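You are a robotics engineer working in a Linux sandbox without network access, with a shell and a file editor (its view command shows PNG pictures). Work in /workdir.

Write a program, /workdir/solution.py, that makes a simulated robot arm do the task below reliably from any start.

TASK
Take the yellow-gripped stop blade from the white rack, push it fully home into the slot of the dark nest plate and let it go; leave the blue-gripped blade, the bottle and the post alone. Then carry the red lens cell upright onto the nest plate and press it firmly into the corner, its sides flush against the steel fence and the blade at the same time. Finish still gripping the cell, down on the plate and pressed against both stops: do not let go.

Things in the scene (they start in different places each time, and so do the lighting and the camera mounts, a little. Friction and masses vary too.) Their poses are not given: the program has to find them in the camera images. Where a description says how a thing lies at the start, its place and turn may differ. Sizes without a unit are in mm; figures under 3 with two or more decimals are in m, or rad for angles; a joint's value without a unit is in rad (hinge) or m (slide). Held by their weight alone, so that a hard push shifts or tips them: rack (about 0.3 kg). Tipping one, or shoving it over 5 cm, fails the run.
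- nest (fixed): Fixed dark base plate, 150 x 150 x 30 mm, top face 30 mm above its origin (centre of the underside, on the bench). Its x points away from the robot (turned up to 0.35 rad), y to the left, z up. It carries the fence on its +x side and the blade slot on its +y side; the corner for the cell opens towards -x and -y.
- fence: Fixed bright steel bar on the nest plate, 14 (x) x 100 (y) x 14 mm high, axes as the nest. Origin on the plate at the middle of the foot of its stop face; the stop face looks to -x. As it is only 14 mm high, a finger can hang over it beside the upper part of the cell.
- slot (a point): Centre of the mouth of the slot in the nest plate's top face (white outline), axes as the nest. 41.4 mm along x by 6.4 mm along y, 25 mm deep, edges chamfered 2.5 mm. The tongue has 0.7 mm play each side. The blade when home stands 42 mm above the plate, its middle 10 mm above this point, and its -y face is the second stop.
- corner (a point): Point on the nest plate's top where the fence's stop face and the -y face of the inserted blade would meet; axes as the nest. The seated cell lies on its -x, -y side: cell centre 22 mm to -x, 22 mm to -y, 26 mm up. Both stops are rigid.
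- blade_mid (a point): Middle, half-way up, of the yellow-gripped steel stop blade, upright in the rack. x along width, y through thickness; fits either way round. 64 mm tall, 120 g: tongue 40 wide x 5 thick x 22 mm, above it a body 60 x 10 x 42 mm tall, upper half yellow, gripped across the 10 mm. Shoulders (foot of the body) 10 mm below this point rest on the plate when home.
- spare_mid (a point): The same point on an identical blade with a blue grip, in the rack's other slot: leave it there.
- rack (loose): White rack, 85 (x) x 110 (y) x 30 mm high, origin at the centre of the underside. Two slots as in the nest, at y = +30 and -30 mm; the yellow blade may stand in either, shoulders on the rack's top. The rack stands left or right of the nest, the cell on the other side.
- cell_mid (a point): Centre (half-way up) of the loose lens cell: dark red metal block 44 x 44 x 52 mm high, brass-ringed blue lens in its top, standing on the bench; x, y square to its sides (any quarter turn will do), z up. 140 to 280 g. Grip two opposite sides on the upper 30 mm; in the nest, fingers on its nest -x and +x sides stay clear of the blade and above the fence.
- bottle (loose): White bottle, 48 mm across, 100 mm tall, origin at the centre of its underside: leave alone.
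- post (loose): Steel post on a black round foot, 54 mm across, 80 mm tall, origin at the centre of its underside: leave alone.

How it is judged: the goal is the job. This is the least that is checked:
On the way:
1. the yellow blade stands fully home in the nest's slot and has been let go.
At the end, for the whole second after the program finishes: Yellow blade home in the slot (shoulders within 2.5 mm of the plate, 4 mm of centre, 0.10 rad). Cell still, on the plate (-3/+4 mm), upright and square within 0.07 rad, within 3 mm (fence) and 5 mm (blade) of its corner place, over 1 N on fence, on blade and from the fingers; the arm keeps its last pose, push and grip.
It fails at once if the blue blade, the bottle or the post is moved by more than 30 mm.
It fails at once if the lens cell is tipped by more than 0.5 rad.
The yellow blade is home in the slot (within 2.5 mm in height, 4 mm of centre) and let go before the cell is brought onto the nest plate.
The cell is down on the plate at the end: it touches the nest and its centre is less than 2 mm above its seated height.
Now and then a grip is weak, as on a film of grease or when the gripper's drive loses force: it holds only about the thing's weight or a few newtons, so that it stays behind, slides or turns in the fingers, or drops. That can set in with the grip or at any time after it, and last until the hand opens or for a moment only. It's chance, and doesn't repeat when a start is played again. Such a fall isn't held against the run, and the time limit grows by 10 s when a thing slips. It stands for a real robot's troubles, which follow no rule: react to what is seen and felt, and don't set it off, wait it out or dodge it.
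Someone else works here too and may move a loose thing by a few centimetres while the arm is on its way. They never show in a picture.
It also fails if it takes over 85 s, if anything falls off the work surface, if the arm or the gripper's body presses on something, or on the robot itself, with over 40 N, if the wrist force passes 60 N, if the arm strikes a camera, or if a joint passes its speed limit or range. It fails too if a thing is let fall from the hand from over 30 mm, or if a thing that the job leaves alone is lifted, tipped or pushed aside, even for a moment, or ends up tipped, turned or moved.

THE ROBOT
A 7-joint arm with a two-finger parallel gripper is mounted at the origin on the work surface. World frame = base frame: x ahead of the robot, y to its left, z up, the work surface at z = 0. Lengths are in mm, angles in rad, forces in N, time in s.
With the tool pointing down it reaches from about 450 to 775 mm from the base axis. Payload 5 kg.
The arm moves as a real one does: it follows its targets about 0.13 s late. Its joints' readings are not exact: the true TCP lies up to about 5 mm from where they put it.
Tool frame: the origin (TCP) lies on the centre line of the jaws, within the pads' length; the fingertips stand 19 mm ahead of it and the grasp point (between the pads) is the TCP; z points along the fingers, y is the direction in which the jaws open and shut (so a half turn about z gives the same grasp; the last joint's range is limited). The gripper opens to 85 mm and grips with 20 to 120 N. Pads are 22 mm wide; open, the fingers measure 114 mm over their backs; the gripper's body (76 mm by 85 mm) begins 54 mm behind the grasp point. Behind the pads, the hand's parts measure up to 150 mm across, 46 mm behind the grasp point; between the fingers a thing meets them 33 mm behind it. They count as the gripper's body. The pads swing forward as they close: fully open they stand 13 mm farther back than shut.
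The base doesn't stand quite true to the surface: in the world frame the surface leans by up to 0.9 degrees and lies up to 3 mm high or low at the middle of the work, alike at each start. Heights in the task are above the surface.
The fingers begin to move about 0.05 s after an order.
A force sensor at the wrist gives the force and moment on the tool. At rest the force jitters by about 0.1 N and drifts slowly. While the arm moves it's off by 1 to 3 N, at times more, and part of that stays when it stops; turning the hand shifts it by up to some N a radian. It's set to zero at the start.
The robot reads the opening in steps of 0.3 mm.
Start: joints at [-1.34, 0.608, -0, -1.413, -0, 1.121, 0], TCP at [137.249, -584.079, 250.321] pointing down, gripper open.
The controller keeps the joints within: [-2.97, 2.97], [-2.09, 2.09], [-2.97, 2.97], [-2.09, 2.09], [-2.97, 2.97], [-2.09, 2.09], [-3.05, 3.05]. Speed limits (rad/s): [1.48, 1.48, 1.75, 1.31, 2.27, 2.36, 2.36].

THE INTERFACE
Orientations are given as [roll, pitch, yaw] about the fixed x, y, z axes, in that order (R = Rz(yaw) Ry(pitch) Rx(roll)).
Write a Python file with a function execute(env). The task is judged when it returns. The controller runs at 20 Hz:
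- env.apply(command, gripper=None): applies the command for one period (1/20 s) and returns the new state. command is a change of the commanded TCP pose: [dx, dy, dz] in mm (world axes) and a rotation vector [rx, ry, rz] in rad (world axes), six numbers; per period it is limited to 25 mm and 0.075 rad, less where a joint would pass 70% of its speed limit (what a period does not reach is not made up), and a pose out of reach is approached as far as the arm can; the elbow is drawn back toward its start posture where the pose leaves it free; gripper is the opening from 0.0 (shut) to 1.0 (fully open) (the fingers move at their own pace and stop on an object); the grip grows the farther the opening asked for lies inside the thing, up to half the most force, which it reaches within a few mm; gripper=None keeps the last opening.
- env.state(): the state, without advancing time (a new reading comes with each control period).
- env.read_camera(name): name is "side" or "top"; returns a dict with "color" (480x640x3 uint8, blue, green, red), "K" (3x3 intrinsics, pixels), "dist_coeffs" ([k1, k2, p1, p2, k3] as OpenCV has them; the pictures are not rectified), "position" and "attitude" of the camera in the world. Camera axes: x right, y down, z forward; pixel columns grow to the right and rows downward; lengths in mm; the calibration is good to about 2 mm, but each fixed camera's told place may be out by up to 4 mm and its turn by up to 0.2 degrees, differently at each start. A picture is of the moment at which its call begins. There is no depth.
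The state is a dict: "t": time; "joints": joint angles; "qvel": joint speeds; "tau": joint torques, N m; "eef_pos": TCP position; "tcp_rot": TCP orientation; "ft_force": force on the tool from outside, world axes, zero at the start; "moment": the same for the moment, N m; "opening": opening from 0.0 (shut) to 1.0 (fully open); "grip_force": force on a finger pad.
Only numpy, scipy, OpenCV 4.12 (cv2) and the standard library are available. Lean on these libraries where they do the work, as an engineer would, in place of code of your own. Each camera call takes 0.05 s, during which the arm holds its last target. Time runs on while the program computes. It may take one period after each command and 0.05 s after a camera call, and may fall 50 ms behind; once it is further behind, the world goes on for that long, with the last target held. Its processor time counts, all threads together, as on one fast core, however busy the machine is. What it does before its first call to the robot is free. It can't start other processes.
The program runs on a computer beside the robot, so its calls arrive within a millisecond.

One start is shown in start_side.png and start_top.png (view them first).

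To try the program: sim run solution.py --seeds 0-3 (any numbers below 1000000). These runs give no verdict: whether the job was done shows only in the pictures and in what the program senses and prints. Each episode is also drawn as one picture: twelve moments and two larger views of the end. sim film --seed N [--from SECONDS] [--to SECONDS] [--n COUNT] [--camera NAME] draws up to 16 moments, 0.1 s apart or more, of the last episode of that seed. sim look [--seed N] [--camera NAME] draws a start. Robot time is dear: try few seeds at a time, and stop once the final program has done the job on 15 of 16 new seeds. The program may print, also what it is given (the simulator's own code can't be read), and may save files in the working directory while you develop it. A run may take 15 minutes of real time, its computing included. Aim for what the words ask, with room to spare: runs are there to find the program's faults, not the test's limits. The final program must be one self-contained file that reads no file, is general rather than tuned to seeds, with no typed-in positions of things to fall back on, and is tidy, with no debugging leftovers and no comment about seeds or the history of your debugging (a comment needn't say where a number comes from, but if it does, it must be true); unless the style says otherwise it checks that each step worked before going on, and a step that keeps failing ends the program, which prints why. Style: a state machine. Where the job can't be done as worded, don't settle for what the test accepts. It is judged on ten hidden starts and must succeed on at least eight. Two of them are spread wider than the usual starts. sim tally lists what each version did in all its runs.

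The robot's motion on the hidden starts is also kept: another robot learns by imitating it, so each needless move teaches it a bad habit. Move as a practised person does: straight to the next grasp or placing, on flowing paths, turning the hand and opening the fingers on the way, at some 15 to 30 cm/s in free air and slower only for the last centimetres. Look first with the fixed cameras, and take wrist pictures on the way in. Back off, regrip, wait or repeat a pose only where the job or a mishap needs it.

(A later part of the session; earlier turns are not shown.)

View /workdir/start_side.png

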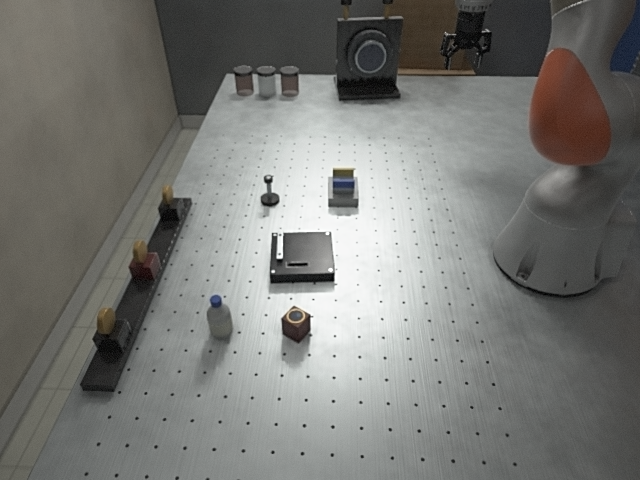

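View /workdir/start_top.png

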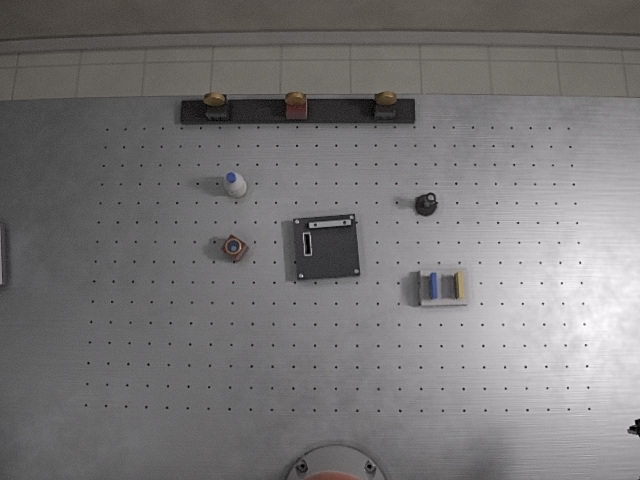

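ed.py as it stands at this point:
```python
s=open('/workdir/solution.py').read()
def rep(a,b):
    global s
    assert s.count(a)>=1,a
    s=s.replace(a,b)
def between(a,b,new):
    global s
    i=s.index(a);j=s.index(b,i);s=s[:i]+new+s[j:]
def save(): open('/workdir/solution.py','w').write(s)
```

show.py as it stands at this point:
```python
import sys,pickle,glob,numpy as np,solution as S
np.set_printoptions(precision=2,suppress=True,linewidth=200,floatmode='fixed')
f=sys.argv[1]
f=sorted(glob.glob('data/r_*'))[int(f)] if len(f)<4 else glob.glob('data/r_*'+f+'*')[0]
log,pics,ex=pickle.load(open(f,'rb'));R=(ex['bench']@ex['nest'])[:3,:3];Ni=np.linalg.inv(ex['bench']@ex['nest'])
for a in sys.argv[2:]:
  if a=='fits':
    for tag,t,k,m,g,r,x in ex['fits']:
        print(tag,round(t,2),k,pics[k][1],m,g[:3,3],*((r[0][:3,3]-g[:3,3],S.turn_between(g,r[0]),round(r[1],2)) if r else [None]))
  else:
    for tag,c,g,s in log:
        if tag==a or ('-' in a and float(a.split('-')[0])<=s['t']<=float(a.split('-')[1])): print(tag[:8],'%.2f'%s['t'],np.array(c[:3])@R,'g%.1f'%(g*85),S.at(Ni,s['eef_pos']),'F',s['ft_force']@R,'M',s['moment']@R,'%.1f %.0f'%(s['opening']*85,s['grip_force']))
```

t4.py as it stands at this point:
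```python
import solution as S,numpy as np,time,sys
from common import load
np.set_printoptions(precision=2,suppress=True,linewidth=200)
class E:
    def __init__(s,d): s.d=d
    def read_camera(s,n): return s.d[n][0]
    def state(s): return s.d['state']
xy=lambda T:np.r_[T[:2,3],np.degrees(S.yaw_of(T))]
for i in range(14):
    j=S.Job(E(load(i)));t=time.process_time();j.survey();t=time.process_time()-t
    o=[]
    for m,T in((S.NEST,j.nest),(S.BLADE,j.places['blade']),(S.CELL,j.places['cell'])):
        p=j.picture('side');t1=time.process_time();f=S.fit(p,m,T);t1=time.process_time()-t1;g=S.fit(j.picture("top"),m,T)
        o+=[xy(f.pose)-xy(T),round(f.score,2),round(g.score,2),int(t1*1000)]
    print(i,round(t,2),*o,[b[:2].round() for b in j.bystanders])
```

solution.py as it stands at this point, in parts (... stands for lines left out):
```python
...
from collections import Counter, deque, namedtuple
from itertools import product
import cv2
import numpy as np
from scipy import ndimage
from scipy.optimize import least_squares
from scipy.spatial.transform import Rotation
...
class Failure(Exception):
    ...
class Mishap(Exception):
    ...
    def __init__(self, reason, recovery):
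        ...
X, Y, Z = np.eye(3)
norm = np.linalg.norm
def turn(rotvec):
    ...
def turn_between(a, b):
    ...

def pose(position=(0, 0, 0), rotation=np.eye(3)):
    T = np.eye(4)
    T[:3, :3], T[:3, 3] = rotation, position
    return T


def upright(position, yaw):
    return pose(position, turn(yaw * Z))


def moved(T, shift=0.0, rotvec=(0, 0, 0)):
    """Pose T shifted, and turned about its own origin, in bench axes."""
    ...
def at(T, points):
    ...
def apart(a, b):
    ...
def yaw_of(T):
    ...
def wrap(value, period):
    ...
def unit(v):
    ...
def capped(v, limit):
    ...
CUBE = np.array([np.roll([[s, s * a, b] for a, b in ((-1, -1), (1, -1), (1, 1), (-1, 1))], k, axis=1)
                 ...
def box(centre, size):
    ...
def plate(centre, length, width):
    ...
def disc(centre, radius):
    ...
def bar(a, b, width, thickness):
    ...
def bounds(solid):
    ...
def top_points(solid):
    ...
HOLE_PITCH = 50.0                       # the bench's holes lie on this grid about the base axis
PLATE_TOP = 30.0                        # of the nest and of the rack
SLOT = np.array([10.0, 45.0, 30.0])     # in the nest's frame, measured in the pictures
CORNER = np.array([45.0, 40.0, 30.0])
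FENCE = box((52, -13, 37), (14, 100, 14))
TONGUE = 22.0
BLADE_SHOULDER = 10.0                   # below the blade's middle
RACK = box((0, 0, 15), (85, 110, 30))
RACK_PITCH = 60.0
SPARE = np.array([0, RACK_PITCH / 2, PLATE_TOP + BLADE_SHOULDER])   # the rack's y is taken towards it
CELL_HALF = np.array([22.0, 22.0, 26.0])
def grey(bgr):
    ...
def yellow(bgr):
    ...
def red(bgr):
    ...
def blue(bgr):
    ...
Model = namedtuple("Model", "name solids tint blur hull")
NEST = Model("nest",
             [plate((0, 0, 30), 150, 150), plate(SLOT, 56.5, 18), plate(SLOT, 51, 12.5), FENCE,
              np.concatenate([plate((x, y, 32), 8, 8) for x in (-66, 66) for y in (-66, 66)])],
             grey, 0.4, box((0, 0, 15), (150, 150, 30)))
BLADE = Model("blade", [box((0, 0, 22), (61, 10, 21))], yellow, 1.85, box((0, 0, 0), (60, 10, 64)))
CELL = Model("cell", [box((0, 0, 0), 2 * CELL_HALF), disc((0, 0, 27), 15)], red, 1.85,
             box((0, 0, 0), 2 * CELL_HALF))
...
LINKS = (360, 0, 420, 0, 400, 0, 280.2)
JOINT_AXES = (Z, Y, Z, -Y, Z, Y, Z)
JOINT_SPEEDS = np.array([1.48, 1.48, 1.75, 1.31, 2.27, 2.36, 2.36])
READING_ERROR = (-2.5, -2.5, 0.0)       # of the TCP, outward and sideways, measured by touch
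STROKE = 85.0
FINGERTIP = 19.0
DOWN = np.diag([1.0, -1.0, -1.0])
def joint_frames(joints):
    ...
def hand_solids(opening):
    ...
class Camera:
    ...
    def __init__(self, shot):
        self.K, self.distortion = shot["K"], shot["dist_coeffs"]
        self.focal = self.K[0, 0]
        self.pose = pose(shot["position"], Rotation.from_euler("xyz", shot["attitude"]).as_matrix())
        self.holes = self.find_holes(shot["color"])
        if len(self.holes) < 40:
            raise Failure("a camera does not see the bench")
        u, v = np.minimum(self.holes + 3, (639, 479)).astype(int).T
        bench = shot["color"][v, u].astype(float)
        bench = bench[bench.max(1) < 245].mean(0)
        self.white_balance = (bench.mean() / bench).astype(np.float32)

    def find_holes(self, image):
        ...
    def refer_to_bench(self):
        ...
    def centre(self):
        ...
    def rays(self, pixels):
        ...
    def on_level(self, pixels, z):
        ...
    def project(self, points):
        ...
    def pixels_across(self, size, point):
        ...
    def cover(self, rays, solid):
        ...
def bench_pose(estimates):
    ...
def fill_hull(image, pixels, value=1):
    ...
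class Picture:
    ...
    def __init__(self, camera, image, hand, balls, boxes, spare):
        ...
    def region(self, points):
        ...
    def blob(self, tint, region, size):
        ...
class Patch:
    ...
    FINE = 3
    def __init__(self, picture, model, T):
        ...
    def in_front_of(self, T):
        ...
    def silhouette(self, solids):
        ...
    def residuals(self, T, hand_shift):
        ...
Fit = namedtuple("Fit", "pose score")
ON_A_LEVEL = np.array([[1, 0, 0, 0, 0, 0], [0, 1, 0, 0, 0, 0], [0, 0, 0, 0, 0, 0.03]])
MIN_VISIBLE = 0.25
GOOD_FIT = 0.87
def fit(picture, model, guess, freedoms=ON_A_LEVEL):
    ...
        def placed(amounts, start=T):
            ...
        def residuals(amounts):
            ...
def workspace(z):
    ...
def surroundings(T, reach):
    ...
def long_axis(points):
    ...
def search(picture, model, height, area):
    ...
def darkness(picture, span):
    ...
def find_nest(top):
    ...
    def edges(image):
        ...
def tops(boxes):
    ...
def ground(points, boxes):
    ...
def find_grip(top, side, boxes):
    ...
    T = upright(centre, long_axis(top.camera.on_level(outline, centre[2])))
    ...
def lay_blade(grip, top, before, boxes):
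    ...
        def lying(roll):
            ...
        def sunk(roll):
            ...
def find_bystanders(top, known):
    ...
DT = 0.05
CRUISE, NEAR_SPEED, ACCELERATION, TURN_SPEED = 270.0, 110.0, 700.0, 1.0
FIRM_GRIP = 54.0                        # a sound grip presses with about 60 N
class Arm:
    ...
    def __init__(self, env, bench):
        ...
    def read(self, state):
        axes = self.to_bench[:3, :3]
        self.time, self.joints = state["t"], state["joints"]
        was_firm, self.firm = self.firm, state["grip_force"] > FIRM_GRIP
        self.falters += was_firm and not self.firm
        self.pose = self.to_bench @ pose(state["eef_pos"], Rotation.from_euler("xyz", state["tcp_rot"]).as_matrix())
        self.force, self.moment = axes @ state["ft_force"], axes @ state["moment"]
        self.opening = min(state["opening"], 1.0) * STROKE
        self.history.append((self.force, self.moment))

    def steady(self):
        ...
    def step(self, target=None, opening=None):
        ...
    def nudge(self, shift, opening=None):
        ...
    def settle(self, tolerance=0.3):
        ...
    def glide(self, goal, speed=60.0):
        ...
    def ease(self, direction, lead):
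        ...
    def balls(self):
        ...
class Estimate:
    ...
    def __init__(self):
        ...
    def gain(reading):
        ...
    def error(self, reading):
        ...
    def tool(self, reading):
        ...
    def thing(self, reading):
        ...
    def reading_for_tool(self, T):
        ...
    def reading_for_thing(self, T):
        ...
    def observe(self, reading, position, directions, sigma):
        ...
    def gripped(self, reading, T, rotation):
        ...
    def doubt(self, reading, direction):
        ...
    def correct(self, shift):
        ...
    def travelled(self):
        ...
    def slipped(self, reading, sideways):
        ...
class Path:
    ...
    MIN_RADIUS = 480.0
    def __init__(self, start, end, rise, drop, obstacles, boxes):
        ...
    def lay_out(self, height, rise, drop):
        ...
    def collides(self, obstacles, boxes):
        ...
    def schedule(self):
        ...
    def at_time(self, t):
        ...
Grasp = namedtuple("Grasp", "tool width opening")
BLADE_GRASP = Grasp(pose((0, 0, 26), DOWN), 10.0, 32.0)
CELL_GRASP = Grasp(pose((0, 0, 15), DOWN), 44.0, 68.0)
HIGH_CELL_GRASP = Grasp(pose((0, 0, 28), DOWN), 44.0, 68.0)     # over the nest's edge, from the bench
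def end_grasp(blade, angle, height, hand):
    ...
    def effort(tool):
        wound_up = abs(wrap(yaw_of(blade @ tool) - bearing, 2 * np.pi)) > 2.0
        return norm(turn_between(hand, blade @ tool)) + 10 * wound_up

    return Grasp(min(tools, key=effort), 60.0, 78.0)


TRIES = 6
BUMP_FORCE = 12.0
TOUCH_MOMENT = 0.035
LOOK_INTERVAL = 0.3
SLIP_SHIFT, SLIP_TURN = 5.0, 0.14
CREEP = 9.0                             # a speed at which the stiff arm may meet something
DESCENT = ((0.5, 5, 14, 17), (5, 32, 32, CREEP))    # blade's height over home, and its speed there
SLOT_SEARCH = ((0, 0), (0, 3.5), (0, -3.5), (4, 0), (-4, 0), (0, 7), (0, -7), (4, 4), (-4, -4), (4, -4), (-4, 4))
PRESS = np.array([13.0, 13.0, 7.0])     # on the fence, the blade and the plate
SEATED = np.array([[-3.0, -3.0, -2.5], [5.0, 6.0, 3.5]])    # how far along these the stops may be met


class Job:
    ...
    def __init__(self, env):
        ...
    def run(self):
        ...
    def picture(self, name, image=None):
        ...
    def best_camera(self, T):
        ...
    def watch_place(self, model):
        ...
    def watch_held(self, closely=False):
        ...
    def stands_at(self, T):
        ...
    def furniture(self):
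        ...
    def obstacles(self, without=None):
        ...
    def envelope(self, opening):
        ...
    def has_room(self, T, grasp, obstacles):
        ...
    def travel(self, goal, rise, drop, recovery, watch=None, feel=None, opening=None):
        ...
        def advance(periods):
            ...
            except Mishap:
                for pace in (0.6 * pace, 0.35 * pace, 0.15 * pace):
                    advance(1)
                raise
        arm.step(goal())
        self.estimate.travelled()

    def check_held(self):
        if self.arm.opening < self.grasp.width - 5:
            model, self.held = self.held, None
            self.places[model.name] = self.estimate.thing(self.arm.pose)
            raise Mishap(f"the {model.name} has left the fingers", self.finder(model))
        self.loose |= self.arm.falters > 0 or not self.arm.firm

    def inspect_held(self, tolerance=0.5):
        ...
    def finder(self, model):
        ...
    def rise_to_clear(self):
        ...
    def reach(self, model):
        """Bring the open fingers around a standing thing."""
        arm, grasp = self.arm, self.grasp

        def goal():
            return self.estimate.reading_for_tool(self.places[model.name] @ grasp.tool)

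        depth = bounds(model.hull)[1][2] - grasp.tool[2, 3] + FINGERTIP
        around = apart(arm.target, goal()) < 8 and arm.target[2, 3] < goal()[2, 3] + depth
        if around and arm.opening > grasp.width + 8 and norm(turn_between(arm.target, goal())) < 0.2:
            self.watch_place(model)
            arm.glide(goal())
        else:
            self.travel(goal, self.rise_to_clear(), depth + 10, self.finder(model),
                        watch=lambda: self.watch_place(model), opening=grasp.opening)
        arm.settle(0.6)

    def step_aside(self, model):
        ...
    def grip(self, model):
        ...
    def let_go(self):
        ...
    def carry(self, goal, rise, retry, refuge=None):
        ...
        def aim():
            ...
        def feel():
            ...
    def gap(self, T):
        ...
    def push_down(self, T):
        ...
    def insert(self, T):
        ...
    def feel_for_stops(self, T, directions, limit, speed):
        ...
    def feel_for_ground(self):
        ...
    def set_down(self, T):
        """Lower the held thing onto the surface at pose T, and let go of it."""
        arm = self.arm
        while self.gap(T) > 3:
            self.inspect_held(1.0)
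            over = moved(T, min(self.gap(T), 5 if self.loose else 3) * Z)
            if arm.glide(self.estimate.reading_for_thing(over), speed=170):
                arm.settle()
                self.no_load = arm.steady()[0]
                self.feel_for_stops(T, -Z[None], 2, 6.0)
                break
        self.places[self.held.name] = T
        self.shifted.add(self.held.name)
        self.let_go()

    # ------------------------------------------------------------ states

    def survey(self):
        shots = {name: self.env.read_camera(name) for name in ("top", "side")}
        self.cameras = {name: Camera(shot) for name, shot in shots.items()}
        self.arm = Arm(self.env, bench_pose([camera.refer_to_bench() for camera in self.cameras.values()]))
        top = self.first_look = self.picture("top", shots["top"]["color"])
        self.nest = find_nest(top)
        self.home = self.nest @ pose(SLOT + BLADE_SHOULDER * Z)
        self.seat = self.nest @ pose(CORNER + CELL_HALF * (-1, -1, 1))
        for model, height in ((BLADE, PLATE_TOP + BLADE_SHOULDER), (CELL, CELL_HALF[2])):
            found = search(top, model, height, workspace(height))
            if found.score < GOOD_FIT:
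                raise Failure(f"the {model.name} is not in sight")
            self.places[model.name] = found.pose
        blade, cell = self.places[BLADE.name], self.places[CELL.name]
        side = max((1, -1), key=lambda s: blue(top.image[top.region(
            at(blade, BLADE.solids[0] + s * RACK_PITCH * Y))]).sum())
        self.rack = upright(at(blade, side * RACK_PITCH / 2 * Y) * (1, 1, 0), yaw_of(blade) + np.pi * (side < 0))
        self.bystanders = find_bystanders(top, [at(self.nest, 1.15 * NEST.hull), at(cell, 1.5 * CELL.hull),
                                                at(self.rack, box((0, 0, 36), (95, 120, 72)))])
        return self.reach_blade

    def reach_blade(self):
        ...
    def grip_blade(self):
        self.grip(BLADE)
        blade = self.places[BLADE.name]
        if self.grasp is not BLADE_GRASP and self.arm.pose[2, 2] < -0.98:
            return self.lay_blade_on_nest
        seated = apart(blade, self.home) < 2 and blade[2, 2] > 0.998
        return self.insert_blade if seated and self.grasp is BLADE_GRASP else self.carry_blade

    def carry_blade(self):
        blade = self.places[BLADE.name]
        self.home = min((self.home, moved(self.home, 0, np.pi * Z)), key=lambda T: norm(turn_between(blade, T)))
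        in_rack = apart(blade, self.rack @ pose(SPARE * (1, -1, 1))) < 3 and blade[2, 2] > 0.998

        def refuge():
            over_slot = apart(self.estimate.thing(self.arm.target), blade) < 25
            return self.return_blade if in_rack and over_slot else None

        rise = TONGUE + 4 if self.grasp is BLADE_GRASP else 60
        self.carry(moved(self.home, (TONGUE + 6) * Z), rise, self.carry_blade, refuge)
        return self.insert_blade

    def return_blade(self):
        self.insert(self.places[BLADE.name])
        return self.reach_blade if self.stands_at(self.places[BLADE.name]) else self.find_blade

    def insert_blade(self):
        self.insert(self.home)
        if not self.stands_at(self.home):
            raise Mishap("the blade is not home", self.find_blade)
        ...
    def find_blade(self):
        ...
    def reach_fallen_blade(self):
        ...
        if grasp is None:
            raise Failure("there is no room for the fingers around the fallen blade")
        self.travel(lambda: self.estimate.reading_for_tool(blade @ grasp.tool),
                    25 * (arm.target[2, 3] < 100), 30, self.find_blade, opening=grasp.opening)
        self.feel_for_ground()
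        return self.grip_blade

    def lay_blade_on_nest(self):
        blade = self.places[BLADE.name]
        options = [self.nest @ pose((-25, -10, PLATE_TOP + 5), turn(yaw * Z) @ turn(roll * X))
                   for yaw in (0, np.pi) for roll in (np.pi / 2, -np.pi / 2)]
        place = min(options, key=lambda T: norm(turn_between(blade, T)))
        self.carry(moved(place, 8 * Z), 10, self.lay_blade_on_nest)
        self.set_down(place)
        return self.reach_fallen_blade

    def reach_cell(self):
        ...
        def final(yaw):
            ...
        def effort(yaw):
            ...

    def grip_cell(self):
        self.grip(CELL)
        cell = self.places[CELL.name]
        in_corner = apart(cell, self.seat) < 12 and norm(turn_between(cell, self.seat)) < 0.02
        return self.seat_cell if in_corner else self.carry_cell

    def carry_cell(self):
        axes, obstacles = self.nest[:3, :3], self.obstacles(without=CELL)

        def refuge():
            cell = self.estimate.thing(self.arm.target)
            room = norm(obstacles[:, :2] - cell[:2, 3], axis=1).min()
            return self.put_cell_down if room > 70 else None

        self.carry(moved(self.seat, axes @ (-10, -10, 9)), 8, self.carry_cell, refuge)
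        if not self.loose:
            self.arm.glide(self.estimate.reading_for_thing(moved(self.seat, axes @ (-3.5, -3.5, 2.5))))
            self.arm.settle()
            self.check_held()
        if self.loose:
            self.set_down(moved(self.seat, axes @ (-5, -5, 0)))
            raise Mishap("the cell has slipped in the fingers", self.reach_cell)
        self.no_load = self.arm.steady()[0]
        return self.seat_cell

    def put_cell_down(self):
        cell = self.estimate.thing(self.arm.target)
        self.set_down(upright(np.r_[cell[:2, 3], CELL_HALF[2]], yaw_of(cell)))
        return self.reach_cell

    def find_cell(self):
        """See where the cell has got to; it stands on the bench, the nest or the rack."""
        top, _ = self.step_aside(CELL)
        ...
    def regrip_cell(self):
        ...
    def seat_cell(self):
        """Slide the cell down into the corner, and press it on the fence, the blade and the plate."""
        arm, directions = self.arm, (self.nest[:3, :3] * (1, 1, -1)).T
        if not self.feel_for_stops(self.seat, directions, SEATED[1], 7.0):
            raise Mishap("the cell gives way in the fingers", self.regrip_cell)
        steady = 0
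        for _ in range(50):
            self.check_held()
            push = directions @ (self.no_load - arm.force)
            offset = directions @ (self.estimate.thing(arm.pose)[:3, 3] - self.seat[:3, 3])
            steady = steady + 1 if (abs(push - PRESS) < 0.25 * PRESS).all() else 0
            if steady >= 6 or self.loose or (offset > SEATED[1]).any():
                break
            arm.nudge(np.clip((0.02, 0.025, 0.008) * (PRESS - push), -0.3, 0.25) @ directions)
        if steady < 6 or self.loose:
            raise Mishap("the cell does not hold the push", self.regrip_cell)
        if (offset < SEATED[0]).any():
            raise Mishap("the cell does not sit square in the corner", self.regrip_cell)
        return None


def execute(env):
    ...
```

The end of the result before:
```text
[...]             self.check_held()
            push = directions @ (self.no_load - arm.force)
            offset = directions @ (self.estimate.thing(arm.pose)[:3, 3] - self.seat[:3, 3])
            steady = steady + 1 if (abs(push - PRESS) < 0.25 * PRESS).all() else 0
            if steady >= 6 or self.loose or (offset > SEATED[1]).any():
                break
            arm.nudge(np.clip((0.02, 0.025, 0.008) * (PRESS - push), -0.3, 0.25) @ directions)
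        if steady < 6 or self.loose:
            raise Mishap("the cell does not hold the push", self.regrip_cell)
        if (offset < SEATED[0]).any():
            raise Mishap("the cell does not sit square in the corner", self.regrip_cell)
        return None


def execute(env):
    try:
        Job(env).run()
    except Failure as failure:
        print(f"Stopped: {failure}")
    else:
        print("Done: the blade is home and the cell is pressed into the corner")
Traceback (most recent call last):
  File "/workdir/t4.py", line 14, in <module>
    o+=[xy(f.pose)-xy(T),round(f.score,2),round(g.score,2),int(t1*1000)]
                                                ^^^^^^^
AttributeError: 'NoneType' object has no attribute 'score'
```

```bash
cd /workdir && cat > e1.py <<'E'
from ed import *
rep('''            self.watch_place(model)
            arm.glide(goal())
''','''            arm.glide(goal())
''')
rep('''        self.places[self.held.name] = T
        self.shifted.add(self.held.name)
        self.let_go()
''','''        self.places[model.name] = T
        self.let_go()
        if model is CELL:
            self.watch_place(CELL)
''')
rep('''        """Lower the held thing onto the surface at pose T, and let go of it."""
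        arm = self.arm
''','''        """Lower the held thing onto the surface at pose T, and let go of it."""
        arm, model = self.arm, self.held
''')
rep('''        if (offset < SEATED[0]).any():
            raise''','''        if (offset < SEATED[0]).any():
            self.estimate.observe(arm.pose, self.seat[:3, 3], np.eye(3), 0.3)
            raise''')
rep('''        self.pose = self.to_bench @ pose(state["eef_pos"], Rotation.from_euler("xyz", state["tcp_rot"]).as_matrix())
''','''        self.pose = self.to_bench @ from_euler(state["eef_pos"], state["tcp_rot"])
''')
rep('''pose(shot["position"], Rotation.from_euler("xyz", shot["attitude"]).as_matrix())''','''from_euler(shot["position"], shot["attitude"])''')
rep('''def upright(position, yaw):''','''def from_euler(position, angles):
    return pose(position, Rotation.from_euler("xyz", angles).as_matrix())


def upright(position, yaw):''')
rep('''TRIES = 6
BUMP_FORCE = 12.0
TOUCH_MOMENT = 0.035
LOOK_INTERVAL = 0.3
SLIP_SHIFT, SLIP_TURN = 5.0, 0.14
''','''TRIES = 6                               # visits to any one state
BUMP_FORCE = 12.0
TOUCH_MOMENT = 0.035                    # N m at the wrist when one finger meets a thing first
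LOOK_INTERVAL = 0.3
SLIP_SHIFT, SLIP_TURN = 5.0, 0.14       # a thing seen this far off has slipped
''')
rep('''    def check_held(self):
''','''    def check_held(self):
        """Notice a drop or a weak grip."""
''')
rep('''    def return_blade(self):
''','''    def return_blade(self):
        """Put a weakly held blade back into the rack, to take it again."""
''')
rep('''    def put_cell_down(self):
''','''    def put_cell_down(self):
        """Stand a weakly held cell on the bench under it, to take it again."""
''')
rep('''    def survey(self):
''','''    def survey(self):
        """Refer the cameras to the bench and find everything on it."""
''')
rep('''    def carry_cell(self):
''','''    def carry_cell(self):
        """Bring the cell to just short of the plate and both stops."""
''')
rep('''    def carry_blade(self):
''','''    def carry_blade(self):
        """Bring the tongue over the nest's slot, whichever way round is nearer."""
''')
rep('''    def lay_blade_on_nest(self):
''','''    def lay_blade_on_nest(self):
        """Lay the blade flat on the plate, where the leaning hand has room to take it."""
''')
save()
E
python3 e1.py; sed -i 's/round(g.score,2)/g and round(g.score,2)/' t4.py; python3 t4.py | cut -c1-200; sim run solution.py --seeds 100-103
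```

```text
0 0.39 [ 0.08  0.69 -0.31] 0.8 None 68 [-0.01  0.85  0.02] 1.0 0.99 5 [ 0.76  0.71 -0.28] 0.97 0.95 11 [array([713., 246.]), array([ 737., -212.])]
seed 100: ran (18.57 s, 0.17 s of it while the program computed)
  peaks (forces smoothed over 0.04 s; joint_speed as a share of its limit): {'wrist_N': 21.17, 'joint_speed': 0.45}
  printed:
    Done: the blade is home and the cell is pressed into the corner
seed 101: ran (20.57 s, 0.17 s of it while the program computed)
  peaks (forces smoothed over 0.04 s; joint_speed as a share of its limit): {'wrist_N': 21.36, 'joint_speed': 0.47}
  printed:
    16.2 s, carry_cell: the cell has slipped in the fingers
    Done: the blade is home and the cell is pressed into the corner
seed 102: ran (15.09 s, 0.14 s of it while the program computed)
  peaks (forces smoothed over 0.04 s; joint_speed as a share of its limit): {'wrist_N': 25.2, 'joint_speed': 0.54}; upsets: ['cell was moved 26 mm at 11.5 s']
  printed:
    12.0 s, reach_cell: the cell is no longer where it was
    Stopped: the cell is not seen standing
seed 103: ran (25.12 s, 0.27 s of it while the program computed)
  peaks (forces smoothed over 0.04 s; joint_speed as a share of its limit): {'wrist_N': 26.08, 'joint_speed': 0.52}; upsets: ['cell was moved 18 mm at 2.0 s']
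  printed:
    13.7 s, grip_cell: the fingers did not close on the cell
    Done: the blade is home and the cell is pressed into the corner
seed 100 drawn, picture: /workdir/pics/film_52_100.png
seed 101 drawn, picture: /workdir/pics/film_52_101.png
seed 102 drawn, picture: /workdir/pics/film_52_102.png
seed 103 drawn, picture: /workdir/pics/film_52_103.png
4 run
Traceback (most recent call last):
  File "/workdir/t4.py", line 14, in <module>
    o+=[xy(f.pose)-xy(T),round(f.score,2),g and round(g.score,2),int(t1*1000)]
           ^^^^^^
AttributeError: 'NoneType' object has no attribute 'pose'
```

```bash
cd /workdir && sim run dev.py --seeds 102-103
```

View /workdir/pics/film_52_102.png

View /workdir/pics/film_52_103.png

```text
seed 102: ran (14.53 s, 0.13 s of it while the program computed)
  peaks (forces smoothed over 0.04 s; joint_speed as a share of its limit): {'wrist_N': 18.63, 'joint_speed': 0.54}; upsets: ['cell was moved 26 mm at 10.9 s']
  printed:
    11.4 s, reach_cell: the cell is no longer where it was
    FAIL the cell is not seen standing
    survey@0.0 reach_blade@0.1 grip_blade@2.9 carry_blade@3.7 insert_blade@6.1 reach_cell@10.0 find_cell@11.4
    est [-0.36 -0.59  0.21  0.3  -2.9  -0.04 -2.64  0.02 25.58]
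    REC /workdir/data/r_1799223821009904704.pkl
seed 103: ran (31.01 s, 0.16 s of it while the program computed)
  peaks (forces smoothed over 0.04 s; joint_speed as a share of its limit): {'wrist_N': 19.29, 'joint_speed': 0.54}; upsets: ['cell was moved 18 mm at 2.0 s']
  printed:
    5.8 s, carry_blade: the grip on the blade is weak
    18.4 s, grip_cell: the fingers did not close on the cell
    survey@0.0 reach_blade@0.1 grip_blade@4.5 carry_blade@5.3 return_blade@5.8 reach_blade@10.2 grip_blade@10.3 carry_blade@10.9 insert_blade@12.5 reach_cell@14.8 grip_cell@17.6 find_cell@18.4 reach_cell@21.1 grip_cell@23.7 carry_cell@24.4 seat_cell@26.8
    est [-0.27  0.11 -0.17 -2.59 -2.67 -0.11 -0.2  -0.   15.29]
    after [12.41 13.09  7.57] [12.34 13.34  7.55] [12.   13.35  7.66] [12.32 13.21  7.84] grip True cell-seat [-1.47  0.53  0.94]
    REC /workdir/data/r_1799223838177753500.pkl
seed 102 drawn, picture: /workdir/pics/film_54_102.png
seed 103 drawn, picture: /workdir/pics/film_54_103.png
2 run
```

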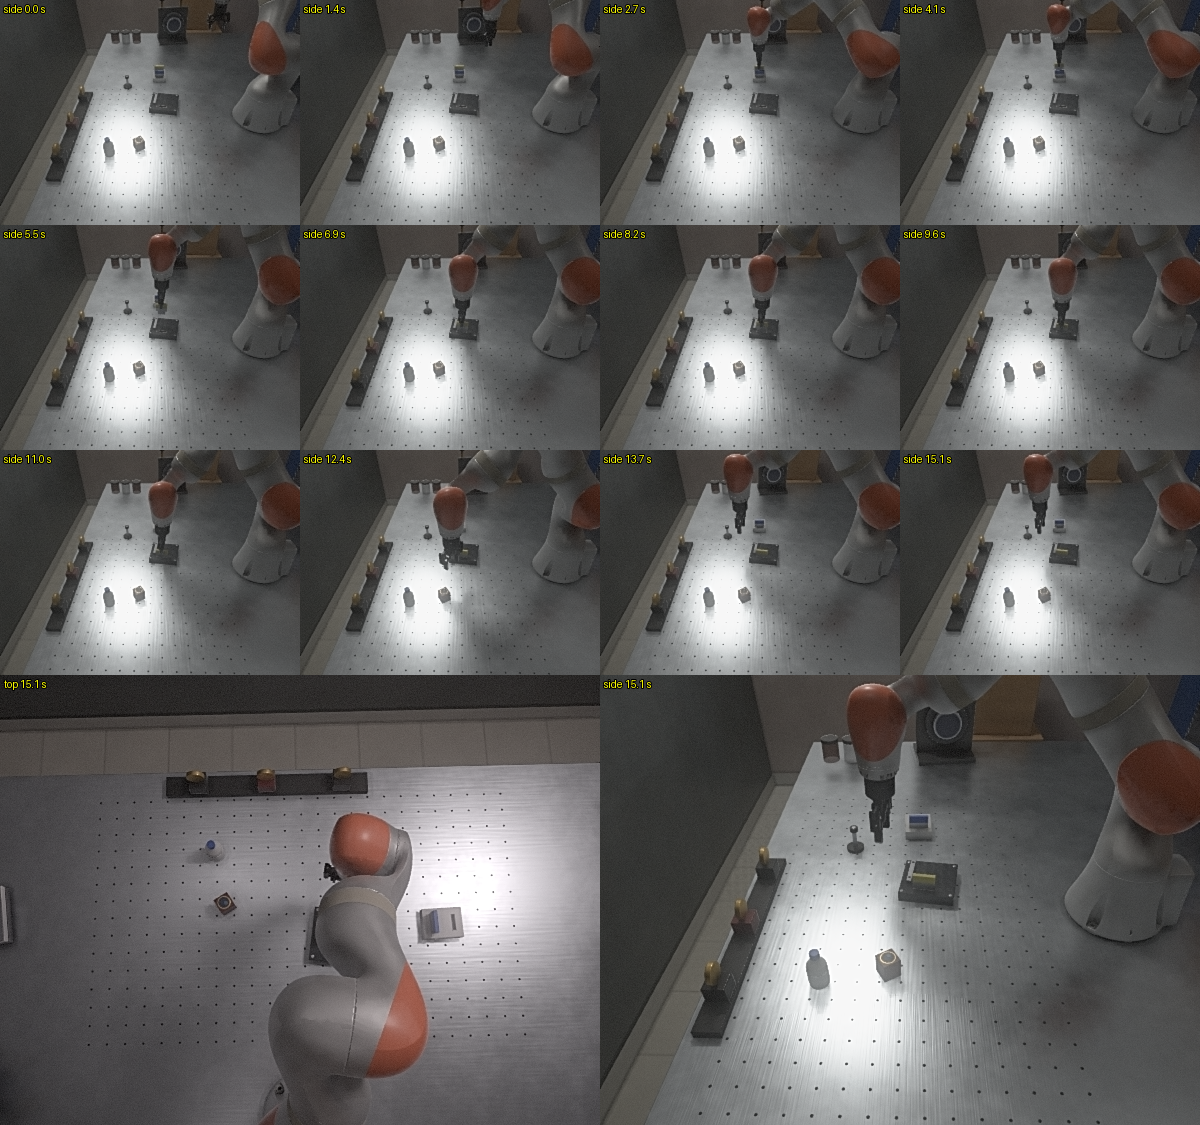

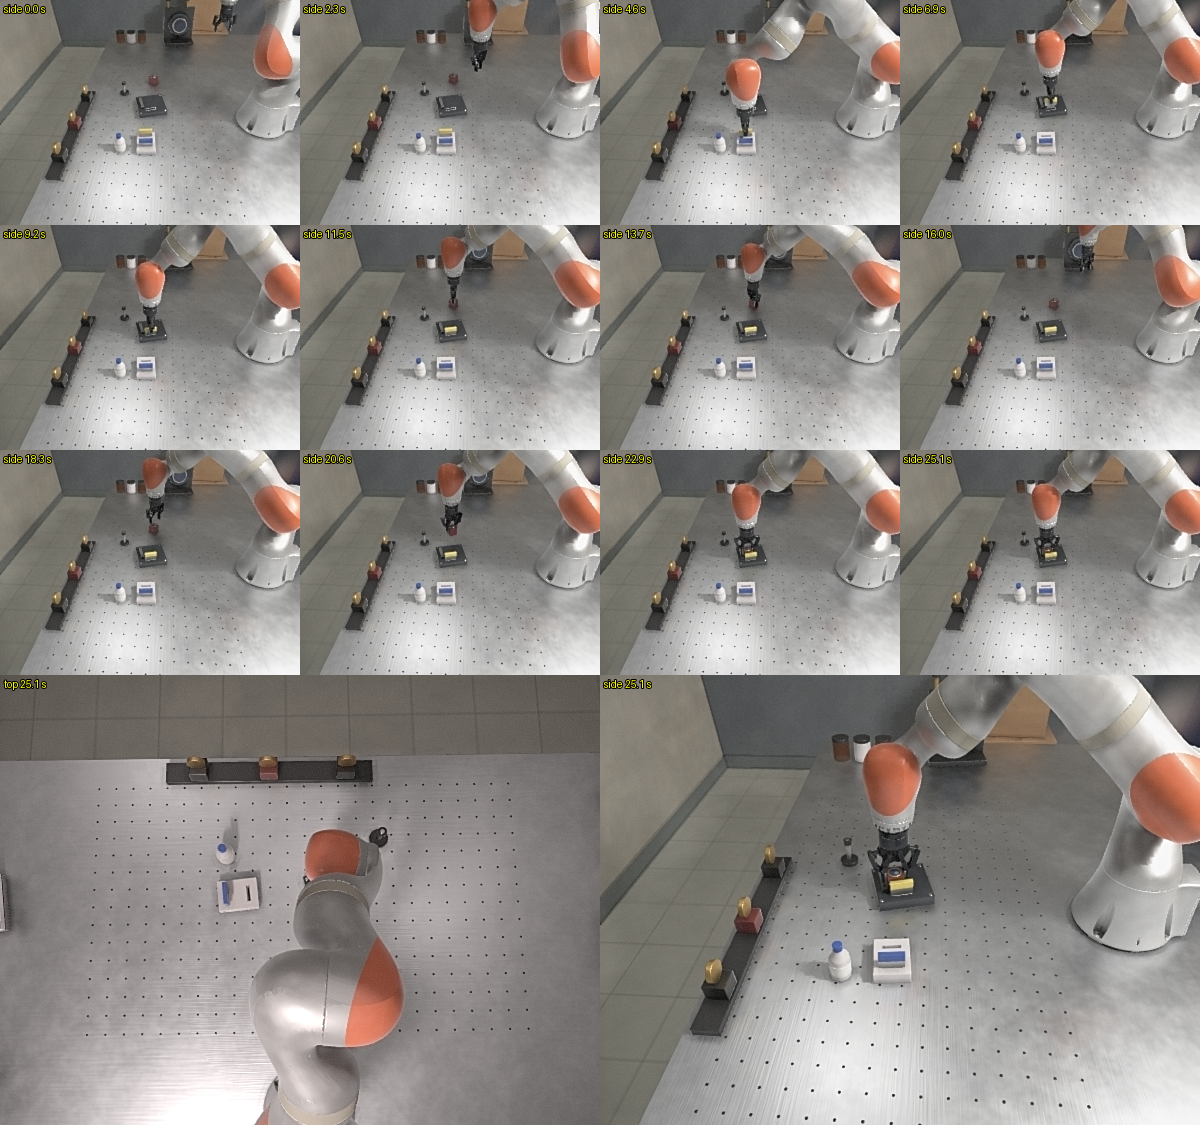

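```bash
cd /workdir && python3 show.py 3821009 fits | cut -c1-150; python3 show.py 3838177 fits | cut -c1-150; cat crops.py
```

```text
survey 0.1 1 side nest [482.00 -96.00   0.00] [-2.13  1.02  0.00] [0.00 0.00 0.01] 0.84
survey 0.1 1 side blade [ 511.87 -420.14   40.00] [-1.49  2.05  0.00] [ 0.00  0.00 -0.01] 0.98
survey 0.1 1 side cell [607.04 215.63  26.00] [-3.78 -2.41  0.00] [0.00 0.00 0.55] 0.97
survey 0.1 1 side cell [607.04 215.63  26.00] [-3.78 -2.41  0.00] [ 0.00  0.00 -0.24] 0.97
reach_blade 1.08 2 top blade [ 510.38 -418.09   40.00] [0.08 0.14 0.00] [0.00 0.00 0.00] 0.98
reach_blade 1.38 3 top blade [ 510.38 -418.09   40.00] [-0.02  0.06  0.00] [0.00 0.00 0.00] 0.98
reach_blade 1.68 4 top blade [ 510.38 -418.09   40.00] [-0.01  0.09  0.00] [0.00 0.00 0.00] 0.98
reach_blade 1.98 5 top blade [ 510.38 -418.09   40.00] [-0.47  0.21  0.00] [0.00 0.00 0.00] 0.98
reach_blade 2.28 6 side blade [ 510.38 -418.09   40.00] [ 2.26 -4.47  0.00] [ 0.00  0.00 -0.01] 0.99
carry_blade 3.93 7 side blade [ 512.39 -421.71   47.28] [ 0.68  0.22 -0.39] [0.00 0.00 0.00] 0.96
carry_blade 4.23 8 side blade [ 512.29 -419.58   84.26] [ 1.12 -0.35  0.62] [0.00 0.00 0.00] 0.93
carry_blade 4.53 9 side blade [ 510.60 -370.45  117.61] [-0.07  0.37 -0.68] [0.00 0.00 0.00] 0.96
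carry_blade 4.88 10 side blade [ 506.70 -284.76  119.97] [-0.52  0.33 -0.56] [0.00 0.00 0.00] 0.94
carry_blade 5.18 11 side blade [ 503.16 -204.41  119.98] [-0.24  0.84 -1.33] [0.00 0.00 0.00] 0.89
carry_blade 5.48 12 side blade [ 499.71 -123.83  119.75] [-0.25  0.34 -0.49] [0.00 0.00 0.00] 0.92
carry_blade 5.78 13 side blade [496.94 -59.51 100.03] [-1.35  0.61 -0.77] [0.00 0.00 0.00] 0.97
insert_blade 6.08 14 side blade [496.11 -51.94  69.89] [ 2.26  0.44 -0.64] [-0.02 -0.14 -0.00] 0.93
insert_blade 7.78 15 side blade [497.54 -52.54  57.72] [-1.47 -0.01  0.05] [0.00 0.00 0.00] 0.97
insert_blade 10.03 16 side blade [496.22 -51.88  40.00] [ 1.65 -0.24 -0.14] [0.00 0.00 0.00] 0.92
reach_cell 10.63 17 top cell [603.25 213.21  26.00] [-0.05 -0.04  0.00] [0.00 0.00 0.00] 0.97
reach_cell 10.93 18 top cell [603.25 213.21  26.00] [-4.98  2.57  0.00] [0.00 0.00 0.06] 0.0
reach_cell 10.93 18 top cell [581.42 224.14  26.00] [-2.54 -2.75  0.00] [0.00 0.00 0.55] 0.96
reach_cell 10.93 18 top cell [581.42 224.14  26.00] [-2.54 -2.75  0.00] [ 0.00  0.00 -0.23] 0.96
reach_cell 11.23 19 side cell [578.88 221.39  26.00] [0.21 0.48 0.00] [ 0.00  0.00 -0.00] 0.0
reach_cell 11.23 19 side cell [583.08 198.55  26.00] [ -2.62 -19.40   0.00] [ 0.00  0.00 -0.02] 0.0
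reach_cell 11.23 19 side cell [583.08 198.55  26.00] [-7.41 -0.23  0.00] [ 0.00  0.00 -0.26] 0.0
find_cell 13.08 21 side cell [ 268.17 -321.07   26.00] [ 2.76 14.93  0.00] [0.00 0.00 0.43] 0.8
find_cell 13.08 21 side cell [ 268.17 -321.07   26.00] [-2.13  3.94  0.00] [0.00 0.00 0.11] 0.72
survey 0.1 1 side nest [572.00 -84.00   0.00] [-2.45  0.03  0.00] [0.00 0.00 0.00] 0.86
survey 0.1 1 side blade [579.90 160.83  40.00] [-0.06 -1.71  0.00] [0.00 0.00 0.00] 1.0
survey 0.1 1 side cell [ 572.98 -329.55   26.00] [-2.31  1.19  0.00] [ 0.00  0.00 -0.66] 0.96
survey 0.1 1 side cell [ 572.98 -329.55   26.00] [-2.31  1.19  0.00] [0.00 0.00 0.12] 0.97
reach_blade 2.66 2 top blade [579.83 159.12  40.00] [-0.04  0.02  0.00] [0.00 0.00 0.00] 1.0
reach_blade 2.96 3 top blade [579.83 159.12  40.00] [0.03 0.01 0.00] [ 0.00  0.00 -0.00] 1.0
reach_blade 3.26 4 side blade [579.83 159.12  40.00] [-0.33  0.18  0.00] [ 0.00  0.00 -0.01] 1.0
reach_blade 3.56 5 side blade [579.83 159.12  40.00] [-0.40  0.18  0.00] [ 0.00  0.00 -0.01] 1.0
reach_blade 3.86 6 side blade [579.83 159.12  40.00] [-0.54  0.43  0.00] [0.00 0.00 0.03] 0.99
carry_blade 5.56 7 side blade [579.59 159.03  47.34] [-1.34  0.04 -0.17] [0.00 0.00 0.00] 0.96
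return_blade 6.01 8 side blade [579.57 155.13  75.67] [-2.46 -0.01 -0.24] [-0.00  0.04 -0.00] 0.95
return_blade 7.56 9 side blade [579.81 159.10  57.43] [-0.69 -0.14  0.06] [0.00 0.00 0.00] 0.95
return_blade 9.96 10 side blade [579.86 159.12  39.52] [ 0.48 -0.49  0.51] [ 0.00 -0.05  0.00] 0.96
return_blade 10.16 11 side blade [579.83 159.12  40.00] [-0.33 -0.03 -0.37] [0.00 0.00 0.00] 0.96
carry_blade 11.16 12 side blade [579.58 159.06  47.31] [-0.45  0.05 -0.09] [0.00 0.00 0.00] 0.96
carry_blade 11.51 13 side blade [578.90 142.35  81.32] [-0.24  0.17 -0.19] [0.00 0.00 0.00] 0.96
carry_blade 11.86 14 side blade [573.98  55.83  87.93] [-1.55 -0.18  0.06] [0.00 0.00 0.00] 0.95
carry_blade 12.16 15 side blade [569.55 -17.52  85.18] [-1.67  0.09 -0.26] [0.00 0.00 0.00] 0.95
insert_blade 12.46 16 side blade [567.96 -37.61  69.82] [-0.85  0.17 -0.28] [ 0.01 -0.03 -0.00] 0.97
insert_blade 13.51 17 side blade [568.04 -37.91  57.88] [-1.32  0.03 -0.14] [0.00 0.00 0.00] 0.96
insert_blade 14.81 18 side blade [568.07 -37.90  40.00] [-1.39 -0.36 -0.49] [0.00 0.00 0.00] 0.96
reach_cell 15.41 19 top cell [ 570.67 -328.36   26.00] [-12.06   4.78   0.00] [0.00 0.00 0.37] 0.0
reach_cell 15.41 19 top cell [ 570.99 -348.47   26.00] [-0.43  2.43  0.00] [ 0.00  0.00 -0.66] 0.97
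reach_cell 15.41 19 top cell [ 570.99 -348.47   26.00] [-0.43  2.43  0.00] [0.00 0.00 0.12] 0.97
reach_cell 15.71 20 side cell [ 570.56 -346.04   26.00] None
reach_cell 16.01 21 side cell [ 570.56 -346.04   26.00] [-2.77 18.27  0.00] [0.00 0.00 0.56] 0.92
reach_cell 16.36 22 side cell [ 567.79 -327.78   26.00] [  1.40 -17.93   0.00] [ 0.00  0.00 -0.06] 0.93
reach_cell 16.71 23 side cell [ 569.20 -345.71   26.00] [ 1.54 -1.85  0.00] [ 0.00  0.00 -0.23] 0.93
find_cell 21.06 25 side cell [ 572.79 -344.34   26.00] [-0.88  1.63  0.00] [ 0.00  0.00 -0.65] 0.97
find_cell 21.06 25 side cell [ 572.79 -344.34   26.00] [-0.88  1.63  0.00] [0.00 0.00 0.14] 0.97
reach_cell 21.71 26 top cell [ 571.91 -342.72   26.00] [-0.04 -0.03  0.00] [ 0.00  0.00 -0.00] 0.96
reach_cell 21.96 27 top cell [ 571.89 -342.73   26.00] [-0.12  0.07  0.00] [0.00 0.00 0.00] 0.97
reach_cell 22.26 28 top cell [ 571.83 -342.70   26.00] [ 0.03 -0.06  0.00] [0.00 0.00 0.01] 0.96
reach_cell 22.56 29 side cell [ 571.85 -342.72   26.00] [ 0.30 -2.75  0.00] [0.00 0.00 0.16] 0.94
reach_cell 22.86 30 side cell [ 572.00 -344.10   26.00] [-0.27 -0.71  0.00] [0.00 0.00 0.10] 0.94
carry_cell 24.66 31 side cell [ 571.49 -344.20   33.33] [ 0.52 -0.43  0.72] [0.00 0.00 0.00] 0.96
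carry_cell 24.96 32 side cell [ 572.55 -321.61   74.18] [ 0.67 -0.98  1.67] [0.00 0.00 0.00] 0.99
carry_cell 25.31 33 side cell [ 575.24 -238.32   84.84] [ 2.57 -0.78  1.46] [0.00 0.00 0.00] 0.99
carry_cell 25.61 34 side cell [ 577.34 -169.00   84.92] [ 3.38 -1.14  1.99] [0.00 0.00 0.00] 0.99
carry_cell 25.96 35 side cell [579.91 -88.05  80.66] [ 1.80 -1.19  1.77] [0.00 0.00 0.00] 0.98
import sys,pickle,glob,numpy as np,cv2,solution as S
from scipy.spatial.transform import Rotation
f=sys.argv[1]
f=sorted(glob.glob('data/r_*'))[int(f)] if len(f)<4 else glob.glob('data/r_*'+f+'*')[0]
log,pics,ex=pickle.load(open(f,'rb'))
cams={'top':S.Camera(pics[0][3]),'side':S.Camera(pics[1][3])}
for c in cams.values(): c.refer_to_bench()
M={m.name:m for m in (S.BLADE,S.CELL,S.NEST)};al=[]
last={x[2]:x for x in ex['fits']}
ks=[int(a) for a in sys.argv[2:]] or [k for k in range(2,len(pics)) if pics[k][1]=='side']
for k in ks:
    tag,n,st,c=pics[k];cam=cams[n];e=S.Estimate();x=last.get(k)
    if x: e.x=x[6]
    T=e.tool(np.linalg.inv(ex['bench'])@S.pose(st['eef_pos'],Rotation.from_euler('xyz',st['tcp_rot']).as_matrix()))
    u,v=cam.project((x[4] if x else T)[:3,3]+(0,0,15))[0].round().astype(int);h=32;z=5
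    im=cv2.resize(cv2.getRectSubPix(c['color'],(2*h+1,2*h+1),(int(u),int(v))),None,fx=z,fy=z,interpolation=cv2.INTER_CUBIC);im=np.clip(im*(130/im.mean()),0,255).astype(np.uint8)
    def dr(s,col): cv2.polylines(im,[cv2.convexHull(((cam.project(s)-(u-h,v-h)+.5)*z).astype(np.int32))],True,col,1)
    for i in (0,6): dr(S.at(T,S.hand_solids(st['opening']*85)[i]),(255,255,0))
    if x and x[5]: dr(S.at(x[5][0],M[x[3]].solids[0]),(0,0,255))
    cv2.putText(im,'%d %s %.1f'%(k,tag,st['t']),(3,14),0,.5,(0,255,0));al.append(im)
al+=[al[0]*0]*(-len(al)%5)
cv2.imwrite('pics/z.png',np.vstack([np.hstack(al[i:i+5]) for i in range(0,len(al),5)]))
```

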